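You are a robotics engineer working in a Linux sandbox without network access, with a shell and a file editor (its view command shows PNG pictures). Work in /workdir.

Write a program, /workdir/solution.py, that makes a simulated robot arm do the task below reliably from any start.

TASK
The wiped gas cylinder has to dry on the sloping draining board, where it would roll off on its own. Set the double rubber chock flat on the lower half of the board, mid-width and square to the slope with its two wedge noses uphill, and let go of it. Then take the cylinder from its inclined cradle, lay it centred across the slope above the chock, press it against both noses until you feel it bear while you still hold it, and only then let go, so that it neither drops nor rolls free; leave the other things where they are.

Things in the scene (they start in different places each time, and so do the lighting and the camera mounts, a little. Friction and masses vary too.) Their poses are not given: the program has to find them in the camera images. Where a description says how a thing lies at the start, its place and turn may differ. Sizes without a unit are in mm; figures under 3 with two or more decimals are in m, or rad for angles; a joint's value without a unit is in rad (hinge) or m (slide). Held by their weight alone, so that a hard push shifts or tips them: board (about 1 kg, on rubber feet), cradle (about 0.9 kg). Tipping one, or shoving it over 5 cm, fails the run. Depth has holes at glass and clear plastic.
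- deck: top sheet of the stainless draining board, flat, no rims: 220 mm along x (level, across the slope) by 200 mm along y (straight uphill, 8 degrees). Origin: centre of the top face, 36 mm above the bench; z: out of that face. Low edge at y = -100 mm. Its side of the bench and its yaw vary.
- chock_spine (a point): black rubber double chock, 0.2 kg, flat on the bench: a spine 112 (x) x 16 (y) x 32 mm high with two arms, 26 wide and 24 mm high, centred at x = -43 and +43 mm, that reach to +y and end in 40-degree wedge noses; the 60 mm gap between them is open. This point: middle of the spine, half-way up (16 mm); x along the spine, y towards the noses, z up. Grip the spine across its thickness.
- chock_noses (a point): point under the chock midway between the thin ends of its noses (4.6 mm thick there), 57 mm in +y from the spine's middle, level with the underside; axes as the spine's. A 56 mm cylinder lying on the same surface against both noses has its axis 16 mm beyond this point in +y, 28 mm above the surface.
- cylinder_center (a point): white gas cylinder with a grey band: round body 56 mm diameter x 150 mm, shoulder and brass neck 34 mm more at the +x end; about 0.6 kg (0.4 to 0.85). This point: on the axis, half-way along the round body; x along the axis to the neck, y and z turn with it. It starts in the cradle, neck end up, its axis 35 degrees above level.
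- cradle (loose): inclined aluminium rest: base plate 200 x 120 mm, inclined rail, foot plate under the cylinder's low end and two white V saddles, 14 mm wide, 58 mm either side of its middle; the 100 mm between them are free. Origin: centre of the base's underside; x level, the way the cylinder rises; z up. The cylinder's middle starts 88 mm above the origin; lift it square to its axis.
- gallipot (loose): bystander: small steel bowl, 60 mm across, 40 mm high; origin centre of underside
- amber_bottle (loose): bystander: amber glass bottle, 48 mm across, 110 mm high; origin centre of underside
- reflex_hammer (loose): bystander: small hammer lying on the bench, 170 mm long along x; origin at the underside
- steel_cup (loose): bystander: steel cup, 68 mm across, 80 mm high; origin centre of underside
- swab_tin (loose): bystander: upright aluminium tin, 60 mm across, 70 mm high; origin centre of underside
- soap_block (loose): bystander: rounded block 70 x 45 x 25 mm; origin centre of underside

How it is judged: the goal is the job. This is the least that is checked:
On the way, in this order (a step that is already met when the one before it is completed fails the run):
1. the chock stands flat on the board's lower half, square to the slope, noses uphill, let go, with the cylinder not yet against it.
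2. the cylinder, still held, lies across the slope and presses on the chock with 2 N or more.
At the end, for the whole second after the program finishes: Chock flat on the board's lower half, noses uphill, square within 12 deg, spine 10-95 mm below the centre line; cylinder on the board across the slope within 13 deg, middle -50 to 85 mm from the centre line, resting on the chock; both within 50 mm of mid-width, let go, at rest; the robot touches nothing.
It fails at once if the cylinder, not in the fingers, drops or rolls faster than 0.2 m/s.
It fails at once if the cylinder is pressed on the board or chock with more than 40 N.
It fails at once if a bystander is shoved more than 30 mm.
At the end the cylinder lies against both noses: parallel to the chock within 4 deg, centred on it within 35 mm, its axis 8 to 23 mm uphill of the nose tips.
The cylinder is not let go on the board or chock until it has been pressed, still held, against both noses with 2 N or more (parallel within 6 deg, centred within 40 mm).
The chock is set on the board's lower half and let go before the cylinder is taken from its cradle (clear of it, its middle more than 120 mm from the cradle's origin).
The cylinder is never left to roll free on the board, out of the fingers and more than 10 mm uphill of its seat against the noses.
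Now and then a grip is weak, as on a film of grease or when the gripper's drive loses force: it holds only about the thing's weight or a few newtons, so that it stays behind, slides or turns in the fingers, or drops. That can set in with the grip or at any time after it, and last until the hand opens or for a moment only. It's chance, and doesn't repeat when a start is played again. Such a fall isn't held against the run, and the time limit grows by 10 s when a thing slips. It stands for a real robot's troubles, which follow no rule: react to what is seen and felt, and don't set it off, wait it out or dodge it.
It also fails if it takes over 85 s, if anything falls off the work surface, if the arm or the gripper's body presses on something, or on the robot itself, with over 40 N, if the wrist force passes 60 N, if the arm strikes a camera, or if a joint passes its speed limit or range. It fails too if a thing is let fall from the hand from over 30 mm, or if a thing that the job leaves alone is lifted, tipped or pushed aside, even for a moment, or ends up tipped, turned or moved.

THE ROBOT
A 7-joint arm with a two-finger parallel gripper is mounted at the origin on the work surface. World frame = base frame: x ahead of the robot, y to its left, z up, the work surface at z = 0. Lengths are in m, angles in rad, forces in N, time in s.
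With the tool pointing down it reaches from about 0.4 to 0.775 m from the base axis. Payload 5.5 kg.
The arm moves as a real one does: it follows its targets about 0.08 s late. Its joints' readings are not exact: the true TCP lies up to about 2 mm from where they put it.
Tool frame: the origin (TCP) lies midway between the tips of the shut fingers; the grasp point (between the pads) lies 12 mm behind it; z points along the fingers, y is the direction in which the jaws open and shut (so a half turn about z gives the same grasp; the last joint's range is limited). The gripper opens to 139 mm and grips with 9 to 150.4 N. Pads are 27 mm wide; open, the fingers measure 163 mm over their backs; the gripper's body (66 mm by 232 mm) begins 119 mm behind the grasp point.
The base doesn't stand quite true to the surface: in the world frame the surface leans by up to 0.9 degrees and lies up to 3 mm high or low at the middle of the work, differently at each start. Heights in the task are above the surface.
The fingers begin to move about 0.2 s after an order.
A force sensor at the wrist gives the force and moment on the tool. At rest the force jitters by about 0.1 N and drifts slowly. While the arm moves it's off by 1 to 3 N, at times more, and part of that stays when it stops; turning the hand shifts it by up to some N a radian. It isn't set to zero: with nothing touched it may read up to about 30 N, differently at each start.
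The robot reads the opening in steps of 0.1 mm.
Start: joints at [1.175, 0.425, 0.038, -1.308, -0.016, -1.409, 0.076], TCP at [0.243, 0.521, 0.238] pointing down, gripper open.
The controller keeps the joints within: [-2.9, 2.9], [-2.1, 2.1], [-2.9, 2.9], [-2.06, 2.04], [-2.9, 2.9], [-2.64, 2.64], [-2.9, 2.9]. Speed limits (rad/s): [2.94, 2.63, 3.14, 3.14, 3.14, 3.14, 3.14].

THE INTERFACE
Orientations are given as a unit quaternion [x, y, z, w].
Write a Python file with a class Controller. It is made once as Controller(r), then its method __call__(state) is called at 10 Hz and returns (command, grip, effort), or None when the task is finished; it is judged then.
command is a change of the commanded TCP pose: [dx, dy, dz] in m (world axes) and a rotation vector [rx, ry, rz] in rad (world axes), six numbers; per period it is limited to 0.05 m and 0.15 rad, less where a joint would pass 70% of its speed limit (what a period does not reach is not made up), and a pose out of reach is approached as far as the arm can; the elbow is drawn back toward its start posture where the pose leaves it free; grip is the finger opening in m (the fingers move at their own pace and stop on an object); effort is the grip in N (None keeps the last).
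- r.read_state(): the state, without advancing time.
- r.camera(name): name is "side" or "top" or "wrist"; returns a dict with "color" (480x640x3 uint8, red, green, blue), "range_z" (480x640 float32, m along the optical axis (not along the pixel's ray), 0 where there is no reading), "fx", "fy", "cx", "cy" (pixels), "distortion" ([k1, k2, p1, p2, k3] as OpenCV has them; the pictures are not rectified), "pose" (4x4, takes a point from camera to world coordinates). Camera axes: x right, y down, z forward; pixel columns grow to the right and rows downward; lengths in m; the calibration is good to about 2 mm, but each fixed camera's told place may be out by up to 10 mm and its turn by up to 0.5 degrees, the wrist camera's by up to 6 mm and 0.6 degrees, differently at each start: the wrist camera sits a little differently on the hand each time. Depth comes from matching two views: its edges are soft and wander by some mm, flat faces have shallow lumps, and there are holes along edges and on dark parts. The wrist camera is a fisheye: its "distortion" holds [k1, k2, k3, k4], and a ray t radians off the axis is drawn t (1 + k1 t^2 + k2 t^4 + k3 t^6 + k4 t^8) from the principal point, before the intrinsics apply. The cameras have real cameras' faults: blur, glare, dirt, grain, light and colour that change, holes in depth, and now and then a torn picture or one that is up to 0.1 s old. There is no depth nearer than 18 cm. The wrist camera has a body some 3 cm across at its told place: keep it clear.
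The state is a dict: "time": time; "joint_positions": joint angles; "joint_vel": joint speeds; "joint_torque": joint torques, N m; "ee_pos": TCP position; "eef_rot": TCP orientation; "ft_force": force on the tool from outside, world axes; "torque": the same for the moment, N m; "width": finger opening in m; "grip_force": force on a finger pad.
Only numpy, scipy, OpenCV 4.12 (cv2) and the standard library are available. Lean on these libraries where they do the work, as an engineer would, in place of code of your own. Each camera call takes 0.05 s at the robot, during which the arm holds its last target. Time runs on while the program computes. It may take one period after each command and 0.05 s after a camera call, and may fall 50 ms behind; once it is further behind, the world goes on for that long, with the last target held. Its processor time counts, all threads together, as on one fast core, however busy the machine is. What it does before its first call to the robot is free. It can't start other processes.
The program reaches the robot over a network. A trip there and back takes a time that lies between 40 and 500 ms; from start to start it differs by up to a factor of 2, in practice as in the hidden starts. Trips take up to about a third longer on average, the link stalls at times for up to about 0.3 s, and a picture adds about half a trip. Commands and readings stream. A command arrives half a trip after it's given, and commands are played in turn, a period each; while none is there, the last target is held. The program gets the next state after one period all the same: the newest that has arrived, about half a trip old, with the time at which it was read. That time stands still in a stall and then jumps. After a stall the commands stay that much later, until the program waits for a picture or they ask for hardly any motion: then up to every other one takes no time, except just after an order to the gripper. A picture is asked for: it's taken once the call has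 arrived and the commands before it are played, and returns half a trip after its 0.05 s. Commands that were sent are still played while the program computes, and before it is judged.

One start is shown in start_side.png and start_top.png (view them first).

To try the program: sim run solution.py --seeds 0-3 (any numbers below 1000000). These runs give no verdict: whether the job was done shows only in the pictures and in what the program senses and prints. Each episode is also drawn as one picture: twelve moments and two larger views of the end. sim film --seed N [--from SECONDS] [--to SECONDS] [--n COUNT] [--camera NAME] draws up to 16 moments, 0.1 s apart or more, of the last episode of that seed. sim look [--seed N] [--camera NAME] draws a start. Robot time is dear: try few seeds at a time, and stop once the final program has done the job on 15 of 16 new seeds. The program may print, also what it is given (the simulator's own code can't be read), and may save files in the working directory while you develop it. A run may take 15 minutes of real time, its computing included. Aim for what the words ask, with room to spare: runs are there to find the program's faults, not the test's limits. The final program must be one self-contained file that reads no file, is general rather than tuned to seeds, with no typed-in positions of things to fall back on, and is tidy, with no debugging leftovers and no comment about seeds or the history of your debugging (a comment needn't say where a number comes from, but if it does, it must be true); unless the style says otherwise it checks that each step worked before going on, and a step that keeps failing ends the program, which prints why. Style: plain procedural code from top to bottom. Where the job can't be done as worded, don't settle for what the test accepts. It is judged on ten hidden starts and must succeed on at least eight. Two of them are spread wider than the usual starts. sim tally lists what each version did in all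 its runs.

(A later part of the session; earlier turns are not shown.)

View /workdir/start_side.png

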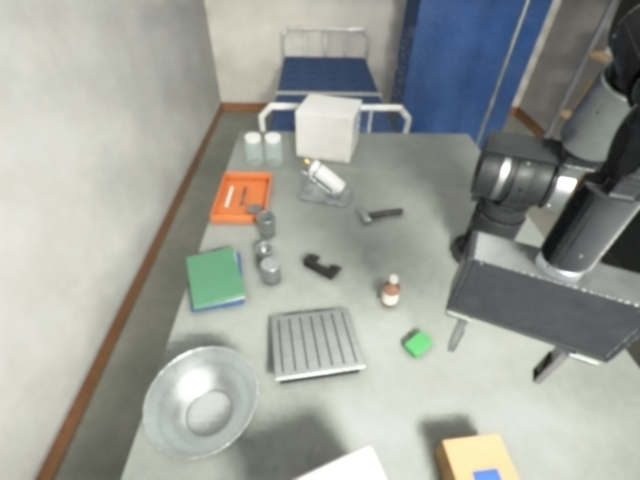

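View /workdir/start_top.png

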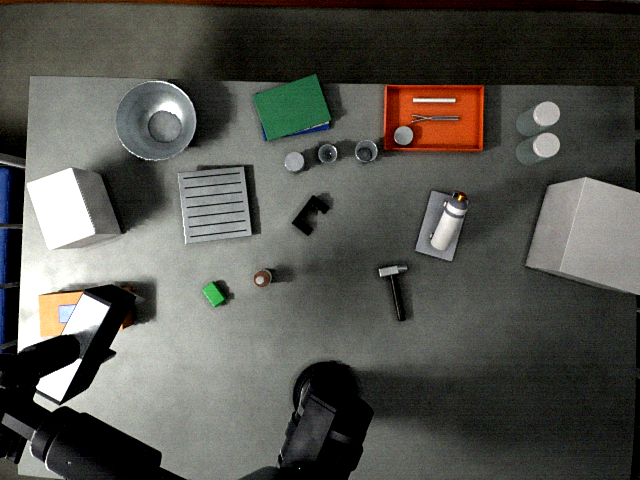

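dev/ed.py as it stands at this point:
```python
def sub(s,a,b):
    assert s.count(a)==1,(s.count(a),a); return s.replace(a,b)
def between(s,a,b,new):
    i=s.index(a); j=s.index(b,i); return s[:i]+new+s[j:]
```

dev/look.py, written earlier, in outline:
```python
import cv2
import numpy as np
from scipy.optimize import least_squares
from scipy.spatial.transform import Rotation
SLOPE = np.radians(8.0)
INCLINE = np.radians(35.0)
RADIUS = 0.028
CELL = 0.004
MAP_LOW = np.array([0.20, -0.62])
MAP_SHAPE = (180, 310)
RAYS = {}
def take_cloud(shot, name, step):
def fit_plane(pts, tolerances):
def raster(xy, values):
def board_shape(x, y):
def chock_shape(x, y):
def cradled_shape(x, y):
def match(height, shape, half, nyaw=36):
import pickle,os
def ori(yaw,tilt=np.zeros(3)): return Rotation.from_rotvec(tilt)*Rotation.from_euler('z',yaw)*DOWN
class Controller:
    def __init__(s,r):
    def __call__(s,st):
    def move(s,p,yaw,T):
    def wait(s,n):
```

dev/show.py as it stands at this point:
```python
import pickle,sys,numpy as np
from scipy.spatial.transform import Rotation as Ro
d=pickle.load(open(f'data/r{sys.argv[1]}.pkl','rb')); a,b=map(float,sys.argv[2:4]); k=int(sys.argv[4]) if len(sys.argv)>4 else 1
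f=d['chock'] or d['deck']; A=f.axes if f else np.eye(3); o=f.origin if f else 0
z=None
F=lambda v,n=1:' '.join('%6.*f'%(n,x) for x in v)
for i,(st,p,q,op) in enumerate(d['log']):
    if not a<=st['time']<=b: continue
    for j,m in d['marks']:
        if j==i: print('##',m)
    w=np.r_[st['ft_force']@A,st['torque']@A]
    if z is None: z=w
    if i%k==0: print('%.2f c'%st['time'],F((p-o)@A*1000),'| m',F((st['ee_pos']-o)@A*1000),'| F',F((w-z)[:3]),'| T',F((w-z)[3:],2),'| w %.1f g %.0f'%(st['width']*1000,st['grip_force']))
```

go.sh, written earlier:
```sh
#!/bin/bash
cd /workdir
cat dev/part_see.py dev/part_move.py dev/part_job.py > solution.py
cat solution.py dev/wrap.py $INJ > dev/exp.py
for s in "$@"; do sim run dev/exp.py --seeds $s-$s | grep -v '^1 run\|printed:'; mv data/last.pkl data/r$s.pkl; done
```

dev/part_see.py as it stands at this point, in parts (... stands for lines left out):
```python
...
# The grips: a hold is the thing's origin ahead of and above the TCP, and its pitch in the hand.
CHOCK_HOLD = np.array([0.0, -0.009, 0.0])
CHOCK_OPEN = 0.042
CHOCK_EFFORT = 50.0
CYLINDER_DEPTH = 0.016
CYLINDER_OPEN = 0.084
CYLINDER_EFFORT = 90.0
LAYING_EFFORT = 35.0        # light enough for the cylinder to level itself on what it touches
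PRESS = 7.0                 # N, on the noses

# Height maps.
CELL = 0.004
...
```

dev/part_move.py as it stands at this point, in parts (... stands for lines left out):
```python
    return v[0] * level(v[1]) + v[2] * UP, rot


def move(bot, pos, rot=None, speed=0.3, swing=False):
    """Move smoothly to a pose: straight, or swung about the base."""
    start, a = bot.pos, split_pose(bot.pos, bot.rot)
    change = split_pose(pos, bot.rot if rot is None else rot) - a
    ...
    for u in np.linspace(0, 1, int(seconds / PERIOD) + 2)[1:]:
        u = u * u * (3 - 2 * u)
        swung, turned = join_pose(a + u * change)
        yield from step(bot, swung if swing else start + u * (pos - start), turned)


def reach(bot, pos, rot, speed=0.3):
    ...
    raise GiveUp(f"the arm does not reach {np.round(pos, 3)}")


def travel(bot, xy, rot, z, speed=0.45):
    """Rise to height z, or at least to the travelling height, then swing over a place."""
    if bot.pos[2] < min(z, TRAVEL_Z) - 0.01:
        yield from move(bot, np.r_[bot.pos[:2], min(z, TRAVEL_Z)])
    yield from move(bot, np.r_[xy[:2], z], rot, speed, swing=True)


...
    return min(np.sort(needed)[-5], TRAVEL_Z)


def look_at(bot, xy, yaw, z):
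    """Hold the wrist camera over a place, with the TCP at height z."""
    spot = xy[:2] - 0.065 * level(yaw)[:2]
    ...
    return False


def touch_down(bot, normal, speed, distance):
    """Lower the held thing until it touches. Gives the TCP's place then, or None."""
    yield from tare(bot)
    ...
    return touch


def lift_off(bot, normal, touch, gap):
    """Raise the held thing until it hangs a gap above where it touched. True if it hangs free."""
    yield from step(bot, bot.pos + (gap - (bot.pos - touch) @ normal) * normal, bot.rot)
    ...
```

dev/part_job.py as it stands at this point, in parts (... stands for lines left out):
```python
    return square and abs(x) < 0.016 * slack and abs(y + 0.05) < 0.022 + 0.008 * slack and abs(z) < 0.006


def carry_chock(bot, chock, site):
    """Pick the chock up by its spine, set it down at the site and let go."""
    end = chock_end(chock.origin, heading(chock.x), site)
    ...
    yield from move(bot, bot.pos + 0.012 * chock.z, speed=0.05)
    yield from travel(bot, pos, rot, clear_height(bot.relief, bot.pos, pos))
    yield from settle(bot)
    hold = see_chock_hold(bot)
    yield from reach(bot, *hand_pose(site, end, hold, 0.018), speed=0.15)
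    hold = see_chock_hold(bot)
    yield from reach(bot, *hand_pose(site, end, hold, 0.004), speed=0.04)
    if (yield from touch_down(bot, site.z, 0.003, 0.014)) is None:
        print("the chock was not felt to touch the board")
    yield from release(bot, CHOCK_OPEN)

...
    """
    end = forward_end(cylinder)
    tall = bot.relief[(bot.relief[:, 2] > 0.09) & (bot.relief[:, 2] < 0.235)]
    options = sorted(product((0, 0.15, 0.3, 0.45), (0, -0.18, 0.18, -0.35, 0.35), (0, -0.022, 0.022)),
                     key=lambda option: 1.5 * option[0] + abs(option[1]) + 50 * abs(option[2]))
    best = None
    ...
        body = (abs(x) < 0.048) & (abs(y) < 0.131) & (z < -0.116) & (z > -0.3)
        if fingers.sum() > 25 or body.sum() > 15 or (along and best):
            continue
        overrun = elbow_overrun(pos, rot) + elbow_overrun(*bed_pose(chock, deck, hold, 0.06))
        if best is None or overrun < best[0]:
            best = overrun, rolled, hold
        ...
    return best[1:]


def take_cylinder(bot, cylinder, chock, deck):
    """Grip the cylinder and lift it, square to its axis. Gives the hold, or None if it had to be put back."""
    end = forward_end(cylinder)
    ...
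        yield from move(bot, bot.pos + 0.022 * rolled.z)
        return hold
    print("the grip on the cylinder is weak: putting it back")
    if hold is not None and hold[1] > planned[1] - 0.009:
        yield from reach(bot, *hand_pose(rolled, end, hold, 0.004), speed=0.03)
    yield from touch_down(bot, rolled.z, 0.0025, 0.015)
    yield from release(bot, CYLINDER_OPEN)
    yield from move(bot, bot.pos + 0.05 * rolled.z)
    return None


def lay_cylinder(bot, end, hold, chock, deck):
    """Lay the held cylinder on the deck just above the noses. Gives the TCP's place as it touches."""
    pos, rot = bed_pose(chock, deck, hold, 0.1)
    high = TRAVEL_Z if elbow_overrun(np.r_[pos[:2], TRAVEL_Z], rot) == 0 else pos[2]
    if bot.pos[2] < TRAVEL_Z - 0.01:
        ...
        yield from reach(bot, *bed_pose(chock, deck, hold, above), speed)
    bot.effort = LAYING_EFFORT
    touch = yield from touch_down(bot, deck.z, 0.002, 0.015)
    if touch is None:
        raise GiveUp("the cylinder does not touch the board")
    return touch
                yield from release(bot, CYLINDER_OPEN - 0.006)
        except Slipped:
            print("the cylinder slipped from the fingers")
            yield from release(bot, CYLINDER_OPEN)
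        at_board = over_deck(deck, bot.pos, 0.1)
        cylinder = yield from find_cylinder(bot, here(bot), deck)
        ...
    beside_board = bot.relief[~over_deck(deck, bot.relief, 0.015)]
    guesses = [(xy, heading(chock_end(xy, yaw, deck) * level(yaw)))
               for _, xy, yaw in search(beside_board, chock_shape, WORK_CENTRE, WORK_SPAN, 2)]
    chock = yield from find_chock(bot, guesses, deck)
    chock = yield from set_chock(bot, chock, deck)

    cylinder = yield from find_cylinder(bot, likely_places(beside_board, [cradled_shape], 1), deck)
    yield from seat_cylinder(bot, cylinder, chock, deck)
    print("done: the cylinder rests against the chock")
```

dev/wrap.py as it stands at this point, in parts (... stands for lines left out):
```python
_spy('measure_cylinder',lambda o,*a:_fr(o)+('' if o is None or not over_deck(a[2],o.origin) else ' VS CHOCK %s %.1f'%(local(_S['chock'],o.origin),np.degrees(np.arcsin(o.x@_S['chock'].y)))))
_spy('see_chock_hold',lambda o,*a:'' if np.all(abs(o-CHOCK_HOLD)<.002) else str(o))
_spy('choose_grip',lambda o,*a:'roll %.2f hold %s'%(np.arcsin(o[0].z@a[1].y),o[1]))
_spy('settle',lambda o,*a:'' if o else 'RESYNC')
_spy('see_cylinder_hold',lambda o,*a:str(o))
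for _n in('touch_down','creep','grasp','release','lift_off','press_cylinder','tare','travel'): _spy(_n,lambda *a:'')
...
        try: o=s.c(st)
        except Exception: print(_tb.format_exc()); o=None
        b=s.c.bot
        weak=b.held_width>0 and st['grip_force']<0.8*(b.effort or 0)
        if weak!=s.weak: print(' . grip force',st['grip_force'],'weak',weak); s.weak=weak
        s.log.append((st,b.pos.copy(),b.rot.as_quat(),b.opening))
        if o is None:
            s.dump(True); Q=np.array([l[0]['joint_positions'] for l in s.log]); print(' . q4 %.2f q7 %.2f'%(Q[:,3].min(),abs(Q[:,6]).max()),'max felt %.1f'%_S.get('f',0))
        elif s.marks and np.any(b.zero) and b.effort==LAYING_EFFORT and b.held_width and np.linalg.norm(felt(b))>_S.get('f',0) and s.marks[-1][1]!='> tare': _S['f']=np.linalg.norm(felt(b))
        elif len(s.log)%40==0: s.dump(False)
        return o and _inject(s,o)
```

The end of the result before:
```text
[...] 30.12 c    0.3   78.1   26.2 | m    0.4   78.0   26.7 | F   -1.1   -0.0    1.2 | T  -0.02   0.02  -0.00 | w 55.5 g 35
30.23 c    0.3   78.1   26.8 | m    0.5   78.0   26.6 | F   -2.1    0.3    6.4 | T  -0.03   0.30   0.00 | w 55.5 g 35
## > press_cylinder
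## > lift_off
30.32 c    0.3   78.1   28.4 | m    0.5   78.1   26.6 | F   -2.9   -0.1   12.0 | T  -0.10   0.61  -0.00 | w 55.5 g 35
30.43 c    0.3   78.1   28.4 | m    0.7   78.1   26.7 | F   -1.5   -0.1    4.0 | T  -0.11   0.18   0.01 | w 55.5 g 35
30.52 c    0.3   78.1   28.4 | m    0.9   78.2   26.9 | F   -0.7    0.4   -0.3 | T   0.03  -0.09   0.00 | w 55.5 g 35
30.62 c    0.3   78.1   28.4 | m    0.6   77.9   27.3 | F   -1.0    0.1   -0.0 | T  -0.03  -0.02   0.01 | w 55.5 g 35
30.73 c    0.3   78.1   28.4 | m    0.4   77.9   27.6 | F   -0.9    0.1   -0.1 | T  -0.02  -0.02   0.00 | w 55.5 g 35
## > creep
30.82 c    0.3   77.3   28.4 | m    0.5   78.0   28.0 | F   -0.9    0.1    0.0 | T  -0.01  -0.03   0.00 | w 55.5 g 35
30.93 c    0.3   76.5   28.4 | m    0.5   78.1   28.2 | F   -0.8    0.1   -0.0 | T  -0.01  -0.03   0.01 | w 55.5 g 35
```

```bash
cd /workdir; python3 - <<'E'
import sys; sys.path.insert(0,'dev')
from ed import *
s=open('dev/part_see.py').read()
s=between(s,"CHOCK_EFFORT = 50.0","PRESS =",'''CHOCK_EFFORT = 50.0
CYLINDER_OPEN = 0.084
CYLINDER_EFFORT = 90.0
# Light grips for setting down: the thing levels itself, and slides in the fingers rather than be jammed.
CHOCK_LIGHT = 10.0
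CYLINDER_LIGHT = 16.0
''')
open('dev/part_see.py','w').write(s)

s=open('dev/part_move.py').read()
s=sub(s,'''def move(bot, pos, rot=None, speed=0.3, swing=False):
    """Move smoothly to a pose: straight, or swung about the base."""''','''def move(bot, pos, rot=None, speed=0.3, bow=None):
    """Move smoothly to a pose: straight, or swung about the base and bowed outward by `bow`."""''')
s=sub(s,'''        yield from step(bot, swung if swing else start + u * (pos - start), turned)
''','''        if bow is None:
            yield from step(bot, start + u * (pos - start), turned)
        else:
            yield from step(bot, swung + 4 * u * (1 - u) * bow * level(heading(swung)), turned)
''')
s=sub(s,"rot, speed, swing=True)","rot, speed=0.45, bow=0.0)")
s=sub(s,"def travel(bot, xy, rot, z, speed=0.45):","def travel(bot, xy, rot, z):")
s=sub(s,"def look_at(",'''def free_lane(relief, start, goal):
    """The bow of a long swing that leaves least under the cylinder, should it fall."""
    sweep = heading(goal) - heading(start)
    if abs(sweep) < 0.6:
        return 0.0
    share = (heading(relief.T) - heading(start)) / sweep
    radii = np.hypot(*relief[(abs(share - 0.5) < 0.28) & (relief[:, 2] > 0.018), :2].T)
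    lane = min(np.arange(0.52, 0.65, 0.02), key=lambda r: np.sum(abs(radii - r - 0.017) < 0.125))
    return lane - (np.hypot(*start[:2]) + np.hypot(*goal[:2])) / 2


def look_at(''')
s=between(s,"def touch_down","def lift_off",'''def touch_down(bot, normal, gap, speed):
    """Lower the held thing, slowing for the last of the expected gap. Gives the TCP's place at the touch, or None."""
    yield from tare(bot)
    if (yield from creep(bot, -normal, 0.009, gap - 0.0035, 2.5)):
        back = 0.002
    elif (yield from creep(bot, -normal, speed, 0.015, 1.8)):
        back = 0.3 * speed
    else:
        return None
    touch = bot.state["ee_pos"]
    yield from step(bot, bot.pos + back * normal, bot.rot)
    return touch


''')
open('dev/part_move.py','w').write(s)

s=open('dev/part_job.py').read()
s=between(s,"    hold = see_chock_hold(bot)\n    yield from reach(bot, *hand_pose(site, end, hold, 0.018)","        print(\"the chock was not",'''    yield from reach(bot, *hand_pose(site, end, see_chock_hold(bot), 0.02), speed=0.15)
    bot.effort = CHOCK_LIGHT
    pos, rot = hand_pose(site, end, see_chock_hold(bot))
    gap = yield from hover_over(bot, pos, rot, site.z)
    if (yield from touch_down(bot, site.z, gap, 0.004)) is None:
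''')
s=sub(s,"def carry_chock",'''def hover_over(bot, pos, rot, normal):
    """Line the hand up over a pose without coming nearer to it than 12 mm. Gives the gap."""
    gap = (bot.pos - pos) @ normal
    if np.linalg.norm(pos + gap * normal - bot.pos) > 0.003 or (rot * bot.rot.inv()).magnitude() > 0.008:
        gap = max(gap, 0.012)
        yield from reach(bot, pos + gap * normal, rot, speed=0.05)
    return gap


def carry_chock''')
s=between(s,"    options = sorted(product","        overrun = elbow",'''    grips = list(product((0, 0.15, 0.3, 0.45), (0, -0.18, 0.18, -0.26, 0.26, -0.35, 0.35)))
    grips.sort(key=lambda grip: 1.5 * grip[0] + abs(grip[1]))
    for depth, along in product((0.016, 0.008), (0, -0.022, 0.022)):
        options = []
        for pitch, roll in grips:
            rolled = frame(cylinder.origin, cylinder.x, cylinder.z * np.cos(roll) + cylinder.y * np.sin(roll))
            hold = np.array([along * np.cos(pitch), depth + along * np.sin(pitch), pitch])
            pos, rot = hand_pose(rolled, end, hold)
            x, y, z = rot.inv().apply(cylinder.others - pos).T
            fingers = (abs(x) < 0.017) & (abs(abs(y) - CYLINDER_OPEN / 2 - 0.005) < 0.010) & (z < 0.004)
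            x, y, z = rot.inv().apply(tall - pos).T
            body = (abs(x) < 0.048) & (abs(y) < 0.131) & (z < -0.116) & (z > -0.3)
            if fingers.sum() < 25 and body.sum() < 15:
                overrun = elbow_overrun(pos, rot) + elbow_overrun(*bed_pose(chock, deck, hold, 0.06))
                if overrun == 0:
                    return rolled, hold
                options.append((overrun, rolled, hold))
        if options:
            return min(options, key=lambda option: option[0])[1:]
    raise GiveUp("there is no room for the fingers around the cylinder")


@@''')
s=between(s,"@@","def take_cylinder","")
s=between(s,"    if hold is not None and hold[1] > planned[1] - 0.009:","    yield from release(bot, CYLINDER_OPEN)\n    yield from move(bot, bot.pos + 0.05",'''    bot.effort = CYLINDER_LIGHT
    gap = 0.0
    if hold is not None and hold[1] > planned[1] - 0.009:
        gap = yield from hover_over(bot, *hand_pose(rolled, end, hold), rolled.z)
    yield from touch_down(bot, rolled.z, gap, 0.003)
''')
s=between(s,"    pos, rot = bed_pose(chock, deck, hold, 0.1)","    if touch is None:",'''    def look(hold):
        hold = see_cylinder_hold(bot, end, hold)
        if hold is None or abs(hold[2]) > 0.8:
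            yield from wait(bot, 0.5)  # if it has just fallen, the fingers will show it
            raise GiveUp("the cylinder has turned too far in the fingers to be laid down")
        return hold

    pos, rot = bed_pose(chock, deck, hold, 0.1)
    if elbow_overrun(np.r_[pos[:2], TRAVEL_Z - 0.02], rot) == 0:
        pos[2] = TRAVEL_Z - 0.02
    yield from move(bot, np.r_[bot.pos[:2], TRAVEL_Z - 0.01], speed=0.2)
    yield from move(bot, pos, rot, speed=0.32, bow=free_lane(bot.relief, bot.pos, pos))
    yield from settle(bot)
    hold = yield from look(hold)
    yield from reach(bot, *bed_pose(chock, deck, hold, 0.016), speed=0.2)
    bot.effort = CYLINDER_LIGHT
    hold = yield from look(hold)
    gap = yield from hover_over(bot, *bed_pose(chock, deck, hold, 0.0), deck.z)
    touch = yield from touch_down(bot, deck.z, gap, 0.002)
''')
s=sub(s,'''    chock = yield from find_chock(bot, guesses, deck)
    chock = yield from set_chock(bot, chock, deck)
''','''    chock = yield from find_chock(bot, guesses, deck)
    bot.relief = bot.relief[~chock_shape(*local(chock, bot.relief)[:, :2].T)[1]]
    chock = yield from set_chock(bot, chock, deck)
''')
open('dev/part_job.py','w').write(s)
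s=open('dev/wrap.py').read()
s=s.replace("LAYING_EFFORT","CYLINDER_LIGHT").replace("0.8*(b.effort or 0)","0.8*(b.effort or 0)").replace("_spy('settle'","_spy('free_lane',lambda o,*a:'%.3f'%o)\n_spy('settle'")
open('dev/wrap.py','w').write(s)
E
cat > dev/inj3.py <<'E'
_td=touch_down
def touch_down(bot,normal,gap,speed):
    return (yield from _td(bot,normal,gap+0.012,speed))
E
INJ=dev/inj3.py dev/go.sh 3;  python3 dev/show.py 3 14.5 19;python3 dev/show.py 3 35 46
```

```text
seed 3: ran (48.68 s, 2.18 s of it while the program computed)
  peaks (forces smoothed over 0.04 s; joint_speed as a share of its limit): {'wrist_N': 21.51, 'joint_speed': 0.57}
    4.4  . measure_board [ 0.613 -0.298  0.038] yaw 2.4
    6.8  . measure_chock [0.624 0.049 0.002] yaw 57.6
    21.2  . measure_chock [ 0.615 -0.354  0.03 ] yaw 2.5 ON DECK [-0.001 -0.056  0.   ] 0.0
    24.3  . measure_cylinder [0.509 0.26  0.089] yaw -27.7
    24.6  . choose_grip roll 0.18 hold [0.    0.016 0.   ]
    29.3  . see_cylinder_hold [-0.     0.016  0.003]
    30.6  . free_lane -0.102
    33.9  . see_cylinder_hold [-0.     0.016  0.003]
    35.5  . see_cylinder_hold [-0.     0.015  0.004]
    41.3 the noses bear 6.5 N, 10 mm off the chock's middle
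    46.6  . measure_cylinder [ 0.61  -0.288  0.067] yaw 2.6 VS CHOCK [-0.001  0.071  0.027] 0.2
    47.3 done: the cylinder rests against the chock
    47.3  . q4 -1.86 q7 1.94 max felt 29.6
seed 3 drawn, picture: /workdir/pics/film_39_3.png
14.53 c    1.2    3.4   56.5 | m    2.2    8.6   82.4 | F    0.0    0.0    0.0 | T   0.00   0.00   0.00 | w 15.7 g 50
14.62 c    0.9    0.7   43.4 | m    2.8    7.0   75.9 | F    0.7   -1.0    1.2 | T   0.01  -0.04  -0.00 | w 15.7 g 50
14.72 c    0.7   -1.4   33.2 | m    2.2    4.5   63.3 | F   -0.6   -0.8    1.0 | T  -0.04  -0.04   0.00 | w 15.7 g 50
14.82 c    0.7   -2.2   29.2 | m    1.1    2.0   48.3 | F   -0.6   -1.3   -0.7 | T  -0.06  -0.04   0.01 | w 15.7 g 50
## > settle
14.93 c    0.7   -2.2   29.2 | m    0.3   -0.1   35.6 | F   -0.6   -1.7   -1.7 | T  -0.08  -0.05   0.00 | w 15.7 g 50
15.03 c    0.7   -2.2   29.2 | m   -0.1   -1.3   28.7 | F   -0.5   -1.9   -2.2 | T  -0.07  -0.03  -0.00 | w 15.7 g 50
15.12 c    0.7   -2.2   29.2 | m    0.2   -1.8   27.7 | F    0.2   -1.1   -0.6 | T  -0.05  -0.03  -0.00 | w 15.7 g 50
15.22 c    0.7   -2.2   29.2 | m    0.7   -1.9   28.3 | F   -0.2   -1.0   -0.4 | T  -0.04  -0.04   0.00 | w 15.7 g 50
15.32 c    0.7   -2.2   29.2 | m    0.9   -1.9   29.1 | F   -0.0   -0.8   -0.3 | T  -0.03  -0.04  -0.00 | w 15.7 g 50
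## > touch_down
## > tare
15.43 c    0.7   -2.2   29.2 | m    1.0   -1.9   29.5 | F    0.2   -0.8   -0.4 | T  -0.04  -0.04   0.00 | w 15.7 g 50
15.68 c    0.7   -2.2   29.2 | m    0.9   -1.9   29.5 | F   -0.2   -0.6   -0.4 | T   0.00   0.04   0.01 | w 16.0 g 10
15.78 c    0.7   -2.2   29.2 | m    0.8   -1.9   29.3 | F    0.4   -1.0   -0.7 | T  -0.04  -0.04  -0.00 | w 16.0 g 10
## > creep
15.88 c    0.7   -2.2   28.3 | m    0.9   -1.8   29.2 | F    0.4   -1.0   -0.5 | T  -0.02  -0.04   0.00 | w 16.0 g 10
15.97 c    0.7   -2.2   27.4 | m    0.9   -1.9   29.4 | F    0.4   -1.2   -0.4 | T  -0.03  -0.03   0.00 | w 16.0 g 10
16.07 c    0.7   -2.2   26.5 | m    1.0   -2.0   29.0 | F   -0.3   -1.0   -0.8 | T  -0.04  -0.04   0.00 | w 16.0 g 10
16.18 c    0.7   -2.2   25.6 | m    0.9   -1.9   28.0 | F    0.3   -1.3   -0.7 | T  -0.04  -0.03   0.01 | w 16.0 g 10
16.27 c    0.7   -2.2   24.7 | m    0.9   -1.9   27.1 | F    0.3   -1.0   -0.2 | T  -0.04  -0.04   0.00 | w 16.0 g 10
16.38 c    0.6   -2.2   23.8 | m    0.9   -1.9   26.2 | F    0.0   -1.2   -0.1 | T  -0.03  -0.04  -0.01 | w 16.0 g 10
16.48 c    0.6   -2.2   22.9 | m    0.9   -1.9   25.4 | F    0.0   -1.0   -0.4 | T  -0.04  -0.03  -0.01 | w 16.0 g 10
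16.57 c    0.6   -2.2   22.0 | m    0.9   -1.9   24.5 | F    0.1   -0.9   -0.2 | T  -0.03  -0.03  -0.00 | w 16.0 g 10
16.68 c    0.6   -2.2   21.1 | m    1.0   -1.9   23.7 | F   -0.0   -1.0   -0.2 | T  -0.03  -0.03   0.01 | w 16.0 g 10
16.77 c    0.6   -2.2   20.2 | m    1.0   -1.9   22.8 | F    0.2   -1.1   -0.6 | T  -0.03  -0.03   0.00 | w 16.0 g 10
16.88 c    0.6   -2.2   19.3 | m    1.0   -1.9   22.0 | F    0.1   -0.6   -1.0 | T  -0.04  -0.02   0.00 | w 16.0 g 10
16.98 c    0.6   -2.2   18.4 | m    1.1   -2.0   21.3 | F    0.1   -0.6   -0.3 | T  -0.04  -0.03   0.01 | w 16.0 g 10
17.07 c    0.6   -2.2   17.5 | m    1.1   -2.0   20.5 | F    0.1   -0.6   -0.3 | T  -0.03  -0.03   0.00 | w 16.0 g 10
17.18 c    0.6   -2.2   16.6 | m    1.1   -2.0   19.7 | F    0.4   -0.6   -0.7 | T  -0.04  -0.03   0.00 | w 16.0 g 10
17.27 c    0.6   -2.2   15.7 | m    1.1   -2.0   18.6 | F    0.5   -1.4   -0.9 | T  -0.03  -0.03   0.00 | w 16.0 g 10
17.38 c    0.6   -2.2   14.8 | m    1.0   -1.9   17.3 | F    0.4   -1.2   -0.4 | T  -0.03  -0.03   0.01 | w 16.0 g 10
17.48 c    0.6   -2.2   13.9 | m    0.9   -1.9   16.3 | F    0.2   -1.0   -0.5 | T  -0.03  -0.03   0.00 | w 16.0 g 10
17.57 c    0.6   -2.2   13.0 | m    0.9   -1.9   15.3 | F   -0.1   -0.6   -0.4 | T  -0.03  -0.03  -0.00 | w 16.0 g 10
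17.68 c    0.6   -2.2   12.1 | m    0.9   -1.9   14.4 | F    0.4   -1.2   -0.0 | T  -0.03  -0.04   0.00 | w 16.0 g 10
17.77 c    0.6   -2.2   11.2 | m    0.9   -1.9   13.5 | F    0.6   -0.6   -0.4 | T  -0.04  -0.03  -0.00 | w 16.0 g 10
17.88 c    0.6   -2.2   10.3 | m    0.9   -1.9   12.6 | F   -0.1   -0.6   -0.4 | T  -0.03  -0.03  -0.00 | w 16.0 g 10
17.98 c    0.6   -2.2    9.4 | m    0.9   -1.9   11.7 | F    0.4   -0.7   -0.3 | T  -0.03  -0.03   0.00 | w 16.0 g 10
18.07 c    0.6   -2.2    8.5 | m    0.9   -1.9   10.8 | F    0.0   -0.8   -0.4 | T  -0.03  -0.04  -0.00 | w 16.0 g 10
18.18 c    0.6   -2.2   10.5 | m    0.8   -1.9    9.9 | F   -0.3   -1.0    2.2 | T   0.06   0.20   0.00 | w 16.0 g 10
## > release
18.27 c    0.6   -2.2   10.5 | m    0.8   -2.0    9.8 | F   -2.2    3.7   19.7 | T   1.27   0.59  -0.01 | w 16.0 g 10
18.38 c    0.6   -2.2   10.5 | m    0.8   -2.0    9.8 | F   -2.3    3.9   18.8 | T   1.31   0.63   0.00 | w 16.0 g 10
18.48 c    0.6   -2.2   10.5 | m    0.8   -2.0    9.8 | F   -2.1    3.4   16.9 | T   1.21   0.56   0.00 | w 16.0 g 10
18.57 c    0.6   -2.2   10.5 | m    0.8   -2.0    9.6 | F   -1.1   -0.2   -0.2 | T   0.13   0.15  -0.00 | w 19.3 g 0
18.68 c    0.6   -2.2   10.5 | m    0.8   -2.0    9.6 | F    0.2   -0.6    1.3 | T   0.06  -0.02   0.00 | w 37.8 g 0
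## > travel
18.77 c    0.7   -1.6   14.4 | m    0.8   -2.0    9.5 | F    0.3   -0.8    1.3 | T   0.06  -0.03   0.00 | w 41.5 g 0
18.88 c    0.8   -0.0   25.2 | m    0.8   -2.0    9.7 | F   -0.0   -0.4    1.0 | T   0.08  -0.01   0.00 | w 41.9 g 0
18.98 c    1.1    2.4   41.2 | m    0.2   -1.2   11.6 | F    0.3   -0.5    0.6 | T   0.05  -0.03  -0.01 | w 42.0 g 0
35.09 c    0.0   78.0   28.0 | m   -0.6   78.0   29.2 | F    0.0    0.0    0.0 | T   0.00   0.00   0.00 | w 55.1 g 90
35.19 c    0.0   78.0   28.0 | m   -0.1   78.3   27.9 | F    0.4    0.3    0.7 | T   0.09  -0.07   0.01 | w 55.1 g 90
35.29 c    0.0   78.0   28.0 | m    0.6   78.9   27.6 | F    0.9    1.0    0.9 | T   0.14  -0.12  -0.00 | w 55.1 g 90
## 35.5  . see_cylinder_hold [-0.     0.015  0.004]
## > touch_down
## > tare
35.39 c    0.0   78.0   28.0 | m    0.5   78.9   27.6 | F    0.9    0.9    1.0 | T   0.13  -0.08  -0.01 | w 55.1 g 90
35.71 c    0.0   78.0   28.0 | m    0.3   78.3   28.2 | F    0.9    0.4    0.6 | T   0.11  -0.05  -0.00 | w 55.7 g 16
35.81 c    0.0   78.0   28.0 | m    0.2   78.3   28.1 | F    1.0    0.5    0.9 | T   0.13  -0.06   0.00 | w 55.7 g 16
## > creep
35.91 c    0.0   78.0   27.1 | m    0.2   78.4   28.1 | F    1.1    0.9    1.0 | T   0.13  -0.09   0.00 | w 55.7 g 16
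36.01 c    0.0   78.0   26.2 | m    0.3   78.3   28.2 | F    1.0    0.8    1.2 | T   0.13  -0.06  -0.00 | w 55.7 g 16
36.11 c    0.0   78.0   25.3 | m    0.3   78.2   27.8 | F    1.1    0.8    1.0 | T   0.10  -0.08   0.00 | w 55.7 g 16
36.21 c    0.0   78.0   24.4 | m    0.3   78.2   27.0 | F    0.9    0.7    1.2 | T   0.12  -0.07   0.00 | w 55.7 g 16
36.31 c    0.0   78.0   23.5 | m    0.4   78.3   26.3 | F    1.0    1.0    0.9 | T   0.13  -0.07  -0.01 | w 55.7 g 16
36.41 c    0.0   78.0   22.6 | m    0.4   78.3   25.5 | F    0.8    0.6    0.8 | T   0.12  -0.07  -0.00 | w 55.7 g 16
36.51 c    0.0   78.0   21.7 | m    0.5   78.2   24.9 | F    0.8    0.5    1.0 | T   0.13  -0.07   0.00 | w 55.7 g 16
36.61 c    0.0   78.0   20.8 | m    0.6   78.2   24.1 | F    0.6    0.9    1.5 | T   0.12  -0.07  -0.00 | w 55.7 g 16
36.71 c    0.0   78.0   19.9 | m    0.5   78.2   22.9 | F    0.8    0.9    1.1 | T   0.12  -0.08  -0.00 | w 55.7 g 16
36.81 c    0.0   78.0   19.0 | m    0.3   78.3   21.6 | F    0.7    0.6    1.1 | T   0.12  -0.07  -0.01 | w 55.7 g 16
36.91 c   -0.0   78.0   18.1 | m    0.2   78.3   20.5 | F    0.7    0.6    1.2 | T   0.11  -0.07  -0.00 | w 55.7 g 16
37.01 c   -0.0   78.0   17.2 | m    0.2   78.3   19.5 | F    0.7    0.3    1.3 | T   0.12  -0.07  -0.01 | w 55.7 g 16
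37.11 c   -0.0   78.0   16.3 | m    0.2   78.3   18.6 | F    1.6    0.3    1.1 | T   0.12  -0.08  -0.00 | w 55.7 g 16
37.21 c   -0.0   78.0   15.4 | m    0.3   78.3   17.7 | F    1.2    0.9    0.9 | T   0.12  -0.08  -0.00 | w 55.7 g 16
37.31 c   -0.0   78.0   14.5 | m    0.2   78.3   16.8 | F    1.2    1.1    1.3 | T   0.12  -0.08  -0.01 | w 55.7 g 16
37.41 c   -0.0   78.0   13.6 | m    0.2   78.3   15.9 | F    1.4    0.8    1.3 | T   0.12  -0.08  -0.00 | w 55.7 g 16
37.51 c   -0.0   78.0   12.7 | m    0.2   78.3   15.0 | F    1.3    0.7    1.4 | T   0.12  -0.08  -0.00 | w 55.7 g 16
37.61 c   -0.0   78.0   11.8 | m    0.2   78.3   14.1 | F    0.9    0.4    1.0 | T   0.12  -0.07   0.00 | w 55.7 g 16
37.71 c   -0.0   78.0   10.9 | m    0.2   78.3   13.2 | F    0.8    0.5    1.2 | T   0.12  -0.07  -0.01 | w 55.7 g 16
37.81 c   -0.0   78.0   12.9 | m    0.3   78.2   12.9 | F   -1.2    3.9   18.2 | T   1.06   0.52  -0.01 | w 55.7 g 16
## > press_cylinder
## > lift_off
37.91 c   -0.0   78.0   14.7 | m    0.5   77.9   12.8 | F   -2.3    6.0   29.8 | T   1.68   0.86  -0.00 | w 55.7 g 16
38.01 c   -0.0   78.0   14.7 | m    0.5   77.7   12.8 | F   -1.9    5.4   27.3 | T   1.57   0.74   0.01 | w 55.7 g 16
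38.11 c   -0.0   78.0   14.7 | m    0.5   77.8   13.0 | F    1.7    0.1    3.3 | T  -0.01  -0.27  -0.00 | w 55.7 g 16
38.21 c   -0.0   78.0   14.7 | m   -0.2   78.2   13.1 | F    1.1    0.4    1.5 | T   0.09  -0.10  -0.00 | w 55.7 g 16
38.31 c   -0.0   78.0   14.7 | m   -0.3   78.4   13.3 | F    0.7    0.8    0.9 | T   0.12  -0.08  -0.01 | w 55.7 g 16
38.41 c   -0.0   78.0   14.7 | m   -0.1   78.4   13.9 | F    0.7    0.9    1.0 | T   0.12  -0.08  -0.00 | w 55.7 g 16
## > creep
38.51 c   -0.0   77.2   14.7 | m    0.0   78.4   14.4 | F    1.0    0.3    1.2 | T   0.12  -0.07   0.00 | w 55.7 g 16
38.61 c   -0.0   76.4   14.7 | m    0.2   78.3   14.7 | F    0.9    0.3    1.0 | T   0.12  -0.09  -0.00 | w 55.7 g 16
38.71 c   -0.0   75.6   14.7 | m    0.3   77.9   15.0 | F    1.1    0.7    0.7 | T   0.15  -0.07  -0.00 | w 55.7 g 16
38.81 c   -0.0   74.8   14.7 | m    0.5   76.9   15.7 | F    0.7    0.6    0.9 | T   0.12  -0.08  -0.00 | w 55.7 g 16
38.91 c   -0.0   74.0   14.7 | m    0.7   76.0   16.2 | F    0.1    0.5    1.4 | T   0.12  -0.07  -0.00 | w 55.7 g 16
39.01 c   -0.0   73.2   14.7 | m    0.6   75.2   16.1 | F    0.6    0.5    1.3 | T   0.13  -0.07  -0.01 | w 55.7 g 16
## > creep
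39.11 c   -0.0   72.7   14.7 | m    0.4   74.5   15.5 | F    0.9    1.0    1.2 | T   0.13  -0.07  -0.00 | w 55.7 g 16
39.21 c   -0.0   72.2   14.7 | m    0.2   73.7   15.1 | F    1.1    0.9    1.4 | T   0.12  -0.07   0.01 | w 55.7 g 16
39.31 c   -0.0   71.7   14.7 | m    0.2   73.1   14.9 | F    0.9    0.7    0.9 | T   0.11  -0.07  -0.00 | w 55.7 g 16
39.41 c   -0.0   71.2   14.7 | m    0.2   72.6   15.0 | F    0.9    1.0    1.0 | T   0.12  -0.08   0.00 | w 55.7 g 16
39.51 c   -0.0   70.7   14.7 | m    0.3   72.2   15.0 | F    1.0    0.8    1.0 | T   0.13  -0.07  -0.00 | w 55.7 g 16
39.61 c   -0.0   70.2   14.7 | m    0.3   71.7   15.0 | F    0.9    0.9    1.0 | T   0.12  -0.07  -0.00 | w 55.7 g 16
39.71 c   -0.0   69.7   14.7 | m    0.2   71.2   15.0 | F    0.6    0.8    1.1 | T   0.12  -0.08  -0.00 | w 55.7 g 16
39.81 c   -0.0   69.2   14.7 | m    0.2   70.7   14.9 | F    0.4    0.8    1.1 | T   0.12  -0.07  -0.00 | w 55.7 g 16
39.91 c   -0.0   68.7   14.7 | m    0.2   70.2   14.9 | F    0.6    0.9    0.9 | T   0.12  -0.08  -0.00 | w 55.7 g 16
40.01 c   -0.0   68.2   14.7 | m    0.2   69.6   14.9 | F    0.7    0.8    1.2 | T   0.12  -0.08  -0.00 | w 55.7 g 16
40.11 c   -0.0   67.7   14.7 | m    0.2   69.1   14.9 | F    1.0    0.7    0.9 | T   0.12  -0.08  -0.01 | w 55.7 g 16
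## > creep
40.21 c   -0.0   67.2   14.7 | m    0.2   68.8   14.9 | F    0.5    2.0    1.9 | T   0.50  -0.03  -0.04 | w 55.7 g 16
40.31 c   -0.0   66.7   14.7 | m    0.3   68.6   14.9 | F    0.4    2.8    2.5 | T   0.69   0.07  -0.04 | w 55.7 g 16
40.41 c   -0.0   66.2   14.7 | m    0.3   67.9   14.9 | F    0.6    2.0    1.7 | T   0.49  -0.02  -0.01 | w 55.7 g 16
40.51 c   -0.0   66.2   14.6 | m    0.3   67.3   14.9 | F    0.9    2.2    2.3 | T   0.56  -0.08   0.00 | w 55.7 g 16
40.61 c   -0.0   66.2   14.6 | m    0.3   66.8   14.9 | F    0.3    2.2    2.0 | T   0.58  -0.07  -0.00 | w 55.7 g 16
40.71 c   -0.0   66.2   14.5 | m    0.3   66.6   14.9 | F    0.7    3.0    4.4 | T   0.74  -0.04   0.00 | w 55.7 g 16
40.81 c   -0.0   66.2   14.5 | m    0.3   66.5   14.9 | F    0.0    3.6    4.6 | T   0.88   0.15  -0.03 | w 55.7 g 16
40.91 c   -0.0   66.2   14.4 | m    0.3   66.5   14.9 | F   -0.6    4.1    5.1 | T   1.02   0.34  -0.06 | w 55.7 g 16
41.01 c   -0.0   66.2   14.4 | m    0.3   66.5   14.9 | F   -1.4    4.7    5.4 | T   1.15   0.52  -0.08 | w 55.7 g 16
41.10 c   -0.0   66.2   14.3 | m    0.4   66.4   14.9 | F   -0.4    3.8    4.9 | T   0.95   0.28  -0.08 | w 55.7 g 16
41.21 c   -0.0   66.2   14.3 | m    0.3   66.4   14.9 | F    0.6    3.6    6.5 | T   0.87   0.03  -0.04 | w 55.7 g 16
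## 41.3 the noses bear 6.5 N, 10 mm off the chock's middle
41.31 c   -0.0   66.3   14.2 | m    0.3   66.4   14.8 | F    1.5    3.4    8.3 | T   0.79  -0.23  -0.02 | w 55.7 g 16
41.41 c   -0.0   66.4   14.3 | m    0.3   66.4   14.8 | F    1.2    4.1   11.4 | T   0.95  -0.15  -0.02 | w 55.7 g 16
41.51 c   -0.0   66.5   14.4 | m    0.3   66.4   14.7 | F    0.8    5.0   15.5 | T   1.11  -0.06  -0.01 | w 55.7 g 16
41.61 c   -0.0   66.6   14.5 | m    0.3   66.5   14.6 | F    0.9    5.3   17.7 | T   1.14  -0.03  -0.00 | w 55.7 g 16
41.71 c   -0.0   66.7   14.7 | m    0.3   66.5   14.6 | F    0.6    5.1   18.6 | T   1.10  -0.02  -0.01 | w 55.7 g 16
41.81 c   -0.0   66.8   14.9 | m    0.3   66.5   14.6 | F    0.6    5.0   19.1 | T   1.05   0.02  -0.00 | w 55.7 g 16
41.91 c   -0.0   66.9   15.1 | m    0.3   66.5   14.6 | F    0.8    4.3   17.2 | T   0.88  -0.05  -0.01 | w 55.7 g 16
42.01 c   -0.0   67.0   15.1 | m    0.3   66.5   14.7 | F    1.7    3.3   13.9 | T   0.60  -0.32   0.02 | w 55.7 g 16
42.11 c   -0.0   67.1   15.1 | m    0.3   66.5   14.7 | F    2.6    2.0   12.0 | T   0.30  -0.54   0.03 | w 55.7 g 16
42.21 c   -0.0   67.2   15.0 | m    0.0   66.9   14.5 | F    2.1    1.6    4.8 | T   0.35  -0.48   0.01 | w 55.7 g 16
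42.31 c   -0.0   67.3   14.8 | m   -0.3   67.2   14.3 | F    1.2    1.1    1.6 | T   0.21  -0.21   0.01 | w 55.7 g 16
42.41 c   -0.0   67.4   14.6 | m   -0.5   67.3   14.4 | F    0.9    0.9    0.8 | T   0.12  -0.07  -0.00 | w 55.7 g 16
42.51 c   -0.0   67.5   14.5 | m   -0.5   67.4   14.6 | F    0.8    0.3    0.9 | T   0.10  -0.07  -0.00 | w 55.7 g 16
42.61 c   -0.0   67.6   14.3 | m   -0.2   67.4   14.7 | F    0.8    0.7    1.0 | T   0.13  -0.09  -0.00 | w 55.7 g 16
42.71 c   -0.0   67.7   14.1 | m   -0.1   67.5   14.7 | F    0.8    0.7    0.8 | T   0.12  -0.07  -0.00 | w 55.7 g 16
42.81 c   -0.0   67.8   13.9 | m   -0.1   67.5   14.6 | F    1.1    0.6    0.8 | T   0.12  -0.07  -0.00 | w 55.7 g 16
42.91 c   -0.0   67.9   13.7 | m   -0.1   67.5   14.4 | F    0.9    0.8    0.8 | T   0.12  -0.07  -0.00 | w 55.7 g 16
43.01 c   -0.0   68.0   13.5 | m   -0.1   67.6   14.3 | F    0.6    0.7    0.7 | T   0.12  -0.07  -0.00 | w 55.7 g 16
43.11 c   -0.0   68.1   13.3 | m   -0.1   67.6   14.1 | F    0.8    0.4    0.7 | T   0.10  -0.05  -0.01 | w 55.7 g 16
43.21 c   -0.0   68.2   13.1 | m   -0.0   67.8   13.9 | F    0.9    0.7    1.1 | T   0.12  -0.07  -0.00 | w 55.7 g 16
43.31 c   -0.0   68.3   12.9 | m    0.1   68.1   13.7 | F    0.8    0.8    1.0 | T   0.13  -0.08  -0.01 | w 55.7 g 16
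43.41 c   -0.0   68.4   12.8 | m    0.1   68.3   13.5 | F    0.6    0.3    1.1 | T   0.10  -0.06  -0.00 | w 55.7 g 16
43.51 c   -0.0   68.5   12.6 | m    0.2   68.5   13.3 | F    0.8    0.6    0.9 | T   0.13  -0.08  -0.01 | w 55.7 g 16
## > release
43.61 c   -0.0   68.5   12.6 | m    0.3   68.6   13.1 | F    0.8    0.7    2.5 | T   0.12  -0.01  -0.02 | w 55.7 g 16
43.71 c   -0.0   68.5   12.6 | m    0.3   68.7   13.1 | F   -0.1    0.4    4.5 | T   0.07   0.16  -0.01 | w 55.7 g 16
43.81 c   -0.0   68.5   12.6 | m    0.3   68.7   13.1 | F   -0.2    0.5    5.4 | T   0.06   0.20  -0.01 | w 55.7 g 16
43.91 c   -0.0   68.5   12.6 | m    0.3   68.7   13.1 | F   -0.2    1.7    8.0 | T   0.39   0.05  -0.01 | w 56.1 g 0
44.01 c   -0.0   68.5   12.6 | m    0.4   68.7   13.1 | F    0.6    1.7    8.8 | T   0.41  -0.05  -0.00 | w 72.9 g 0
## > travel
44.11 c    0.1   69.1   16.9 | m    0.5   68.8   13.1 | F    0.9    1.8    8.8 | T   0.43  -0.06   0.00 | w 77.4 g 0
44.21 c    0.2   70.9   28.8 | m    0.5   68.8   13.1 | F    0.7    1.8    8.8 | T   0.44  -0.07  -0.01 | w 77.9 g 0
44.31 c    0.5   73.5   46.3 | m    0.4   69.1   13.7 | F    0.7    1.5    7.4 | T   0.40  -0.08  -0.01 | w 77.9 g 0
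44.41 c    0.7   76.7   67.5 | m   -0.5   71.0   19.8 | F    1.5    1.7    7.1 | T   0.42  -0.00   0.00 | w 77.9 g 0
44.51 c    1.1   80.2   90.6 | m    0.4   73.4   34.4 | F    0.8    3.3    6.7 | T   0.44  -0.06  -0.00 | w 77.9 g 0
44.61 c    1.4   83.7  113.7 | m    1.3   76.2   54.6 | F    0.9    1.7    8.7 | T   0.43  -0.06  -0.00 | w 77.9 g 0
44.71 c    1.7   86.9  134.9 | m    2.0   79.3   77.4 | F    1.0    0.0    8.5 | T   0.43  -0.06   0.00 | w 77.9 g 0
44.81 c    1.9   89.5  152.4 | m    2.5   82.7  101.1 | F    2.8    1.1    8.5 | T   0.44  -0.06  -0.00 | w 77.9 g 0
44.91 c    2.1   91.3  164.3 | m    3.0   86.0  123.8 | F    1.1    2.5    9.7 | T   0.43  -0.07  -0.00 | w 77.9 g 0
45.01 c    2.1   91.9  168.7 | m    3.4   89.0  143.8 | F    0.6    2.0    9.9 | T   0.44  -0.07  -0.00 | w 77.9 g 0
45.11 c   -1.5   92.1  170.4 | m    3.7   91.2  159.2 | F    1.5    1.5    8.6 | T   0.44  -0.08  -0.00 | w 77.9 g 0
45.21 c  -10.7   92.4  174.8 | m    3.8   92.5  168.0 | F    1.6    1.6   10.2 | T   0.46  -0.09  -0.01 | w 77.9 g 0
45.31 c  -23.3   93.2  180.8 | m    1.8   92.8  169.3 | F    2.3    1.4   10.1 | T   0.44  -0.17  -0.00 | w 77.9 g 0
45.41 c  -36.9   94.2  187.2 | m   -5.4   92.1  169.2 | F    2.1    1.4    7.7 | T   0.37  -0.18  -0.00 | w 77.9 g 0
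45.51 c  -49.4   95.3  193.2 | m  -16.6   92.1  174.0 | F    0.7    2.7    8.5 | T   0.47  -0.13   0.00 | w 77.9 g 0
45.61 c  -58.5   96.3  197.5 | m  -29.4   93.2  182.3 | F    0.7    2.5    9.4 | T   0.57  -0.09   0.01 | w 77.9 g 0
45.71 c  -62.0   96.7  199.1 | m  -42.4   94.7  190.6 | F    0.2    1.0   10.9 | T   0.67  -0.05   0.01 | w 77.9 g 0
## > settle
45.81 c  -62.0   96.7  199.1 | m  -53.3   96.4  197.3 | F    1.1    2.4   10.5 | T   0.76  -0.01   0.00 | w 77.9 g 0
45.91 c  -62.0   96.7  199.1 | m  -59.9   97.8  201.7 | F   -1.2    2.2   10.3 | T   0.85   0.04  -0.00 | w 77.9 g 0
```

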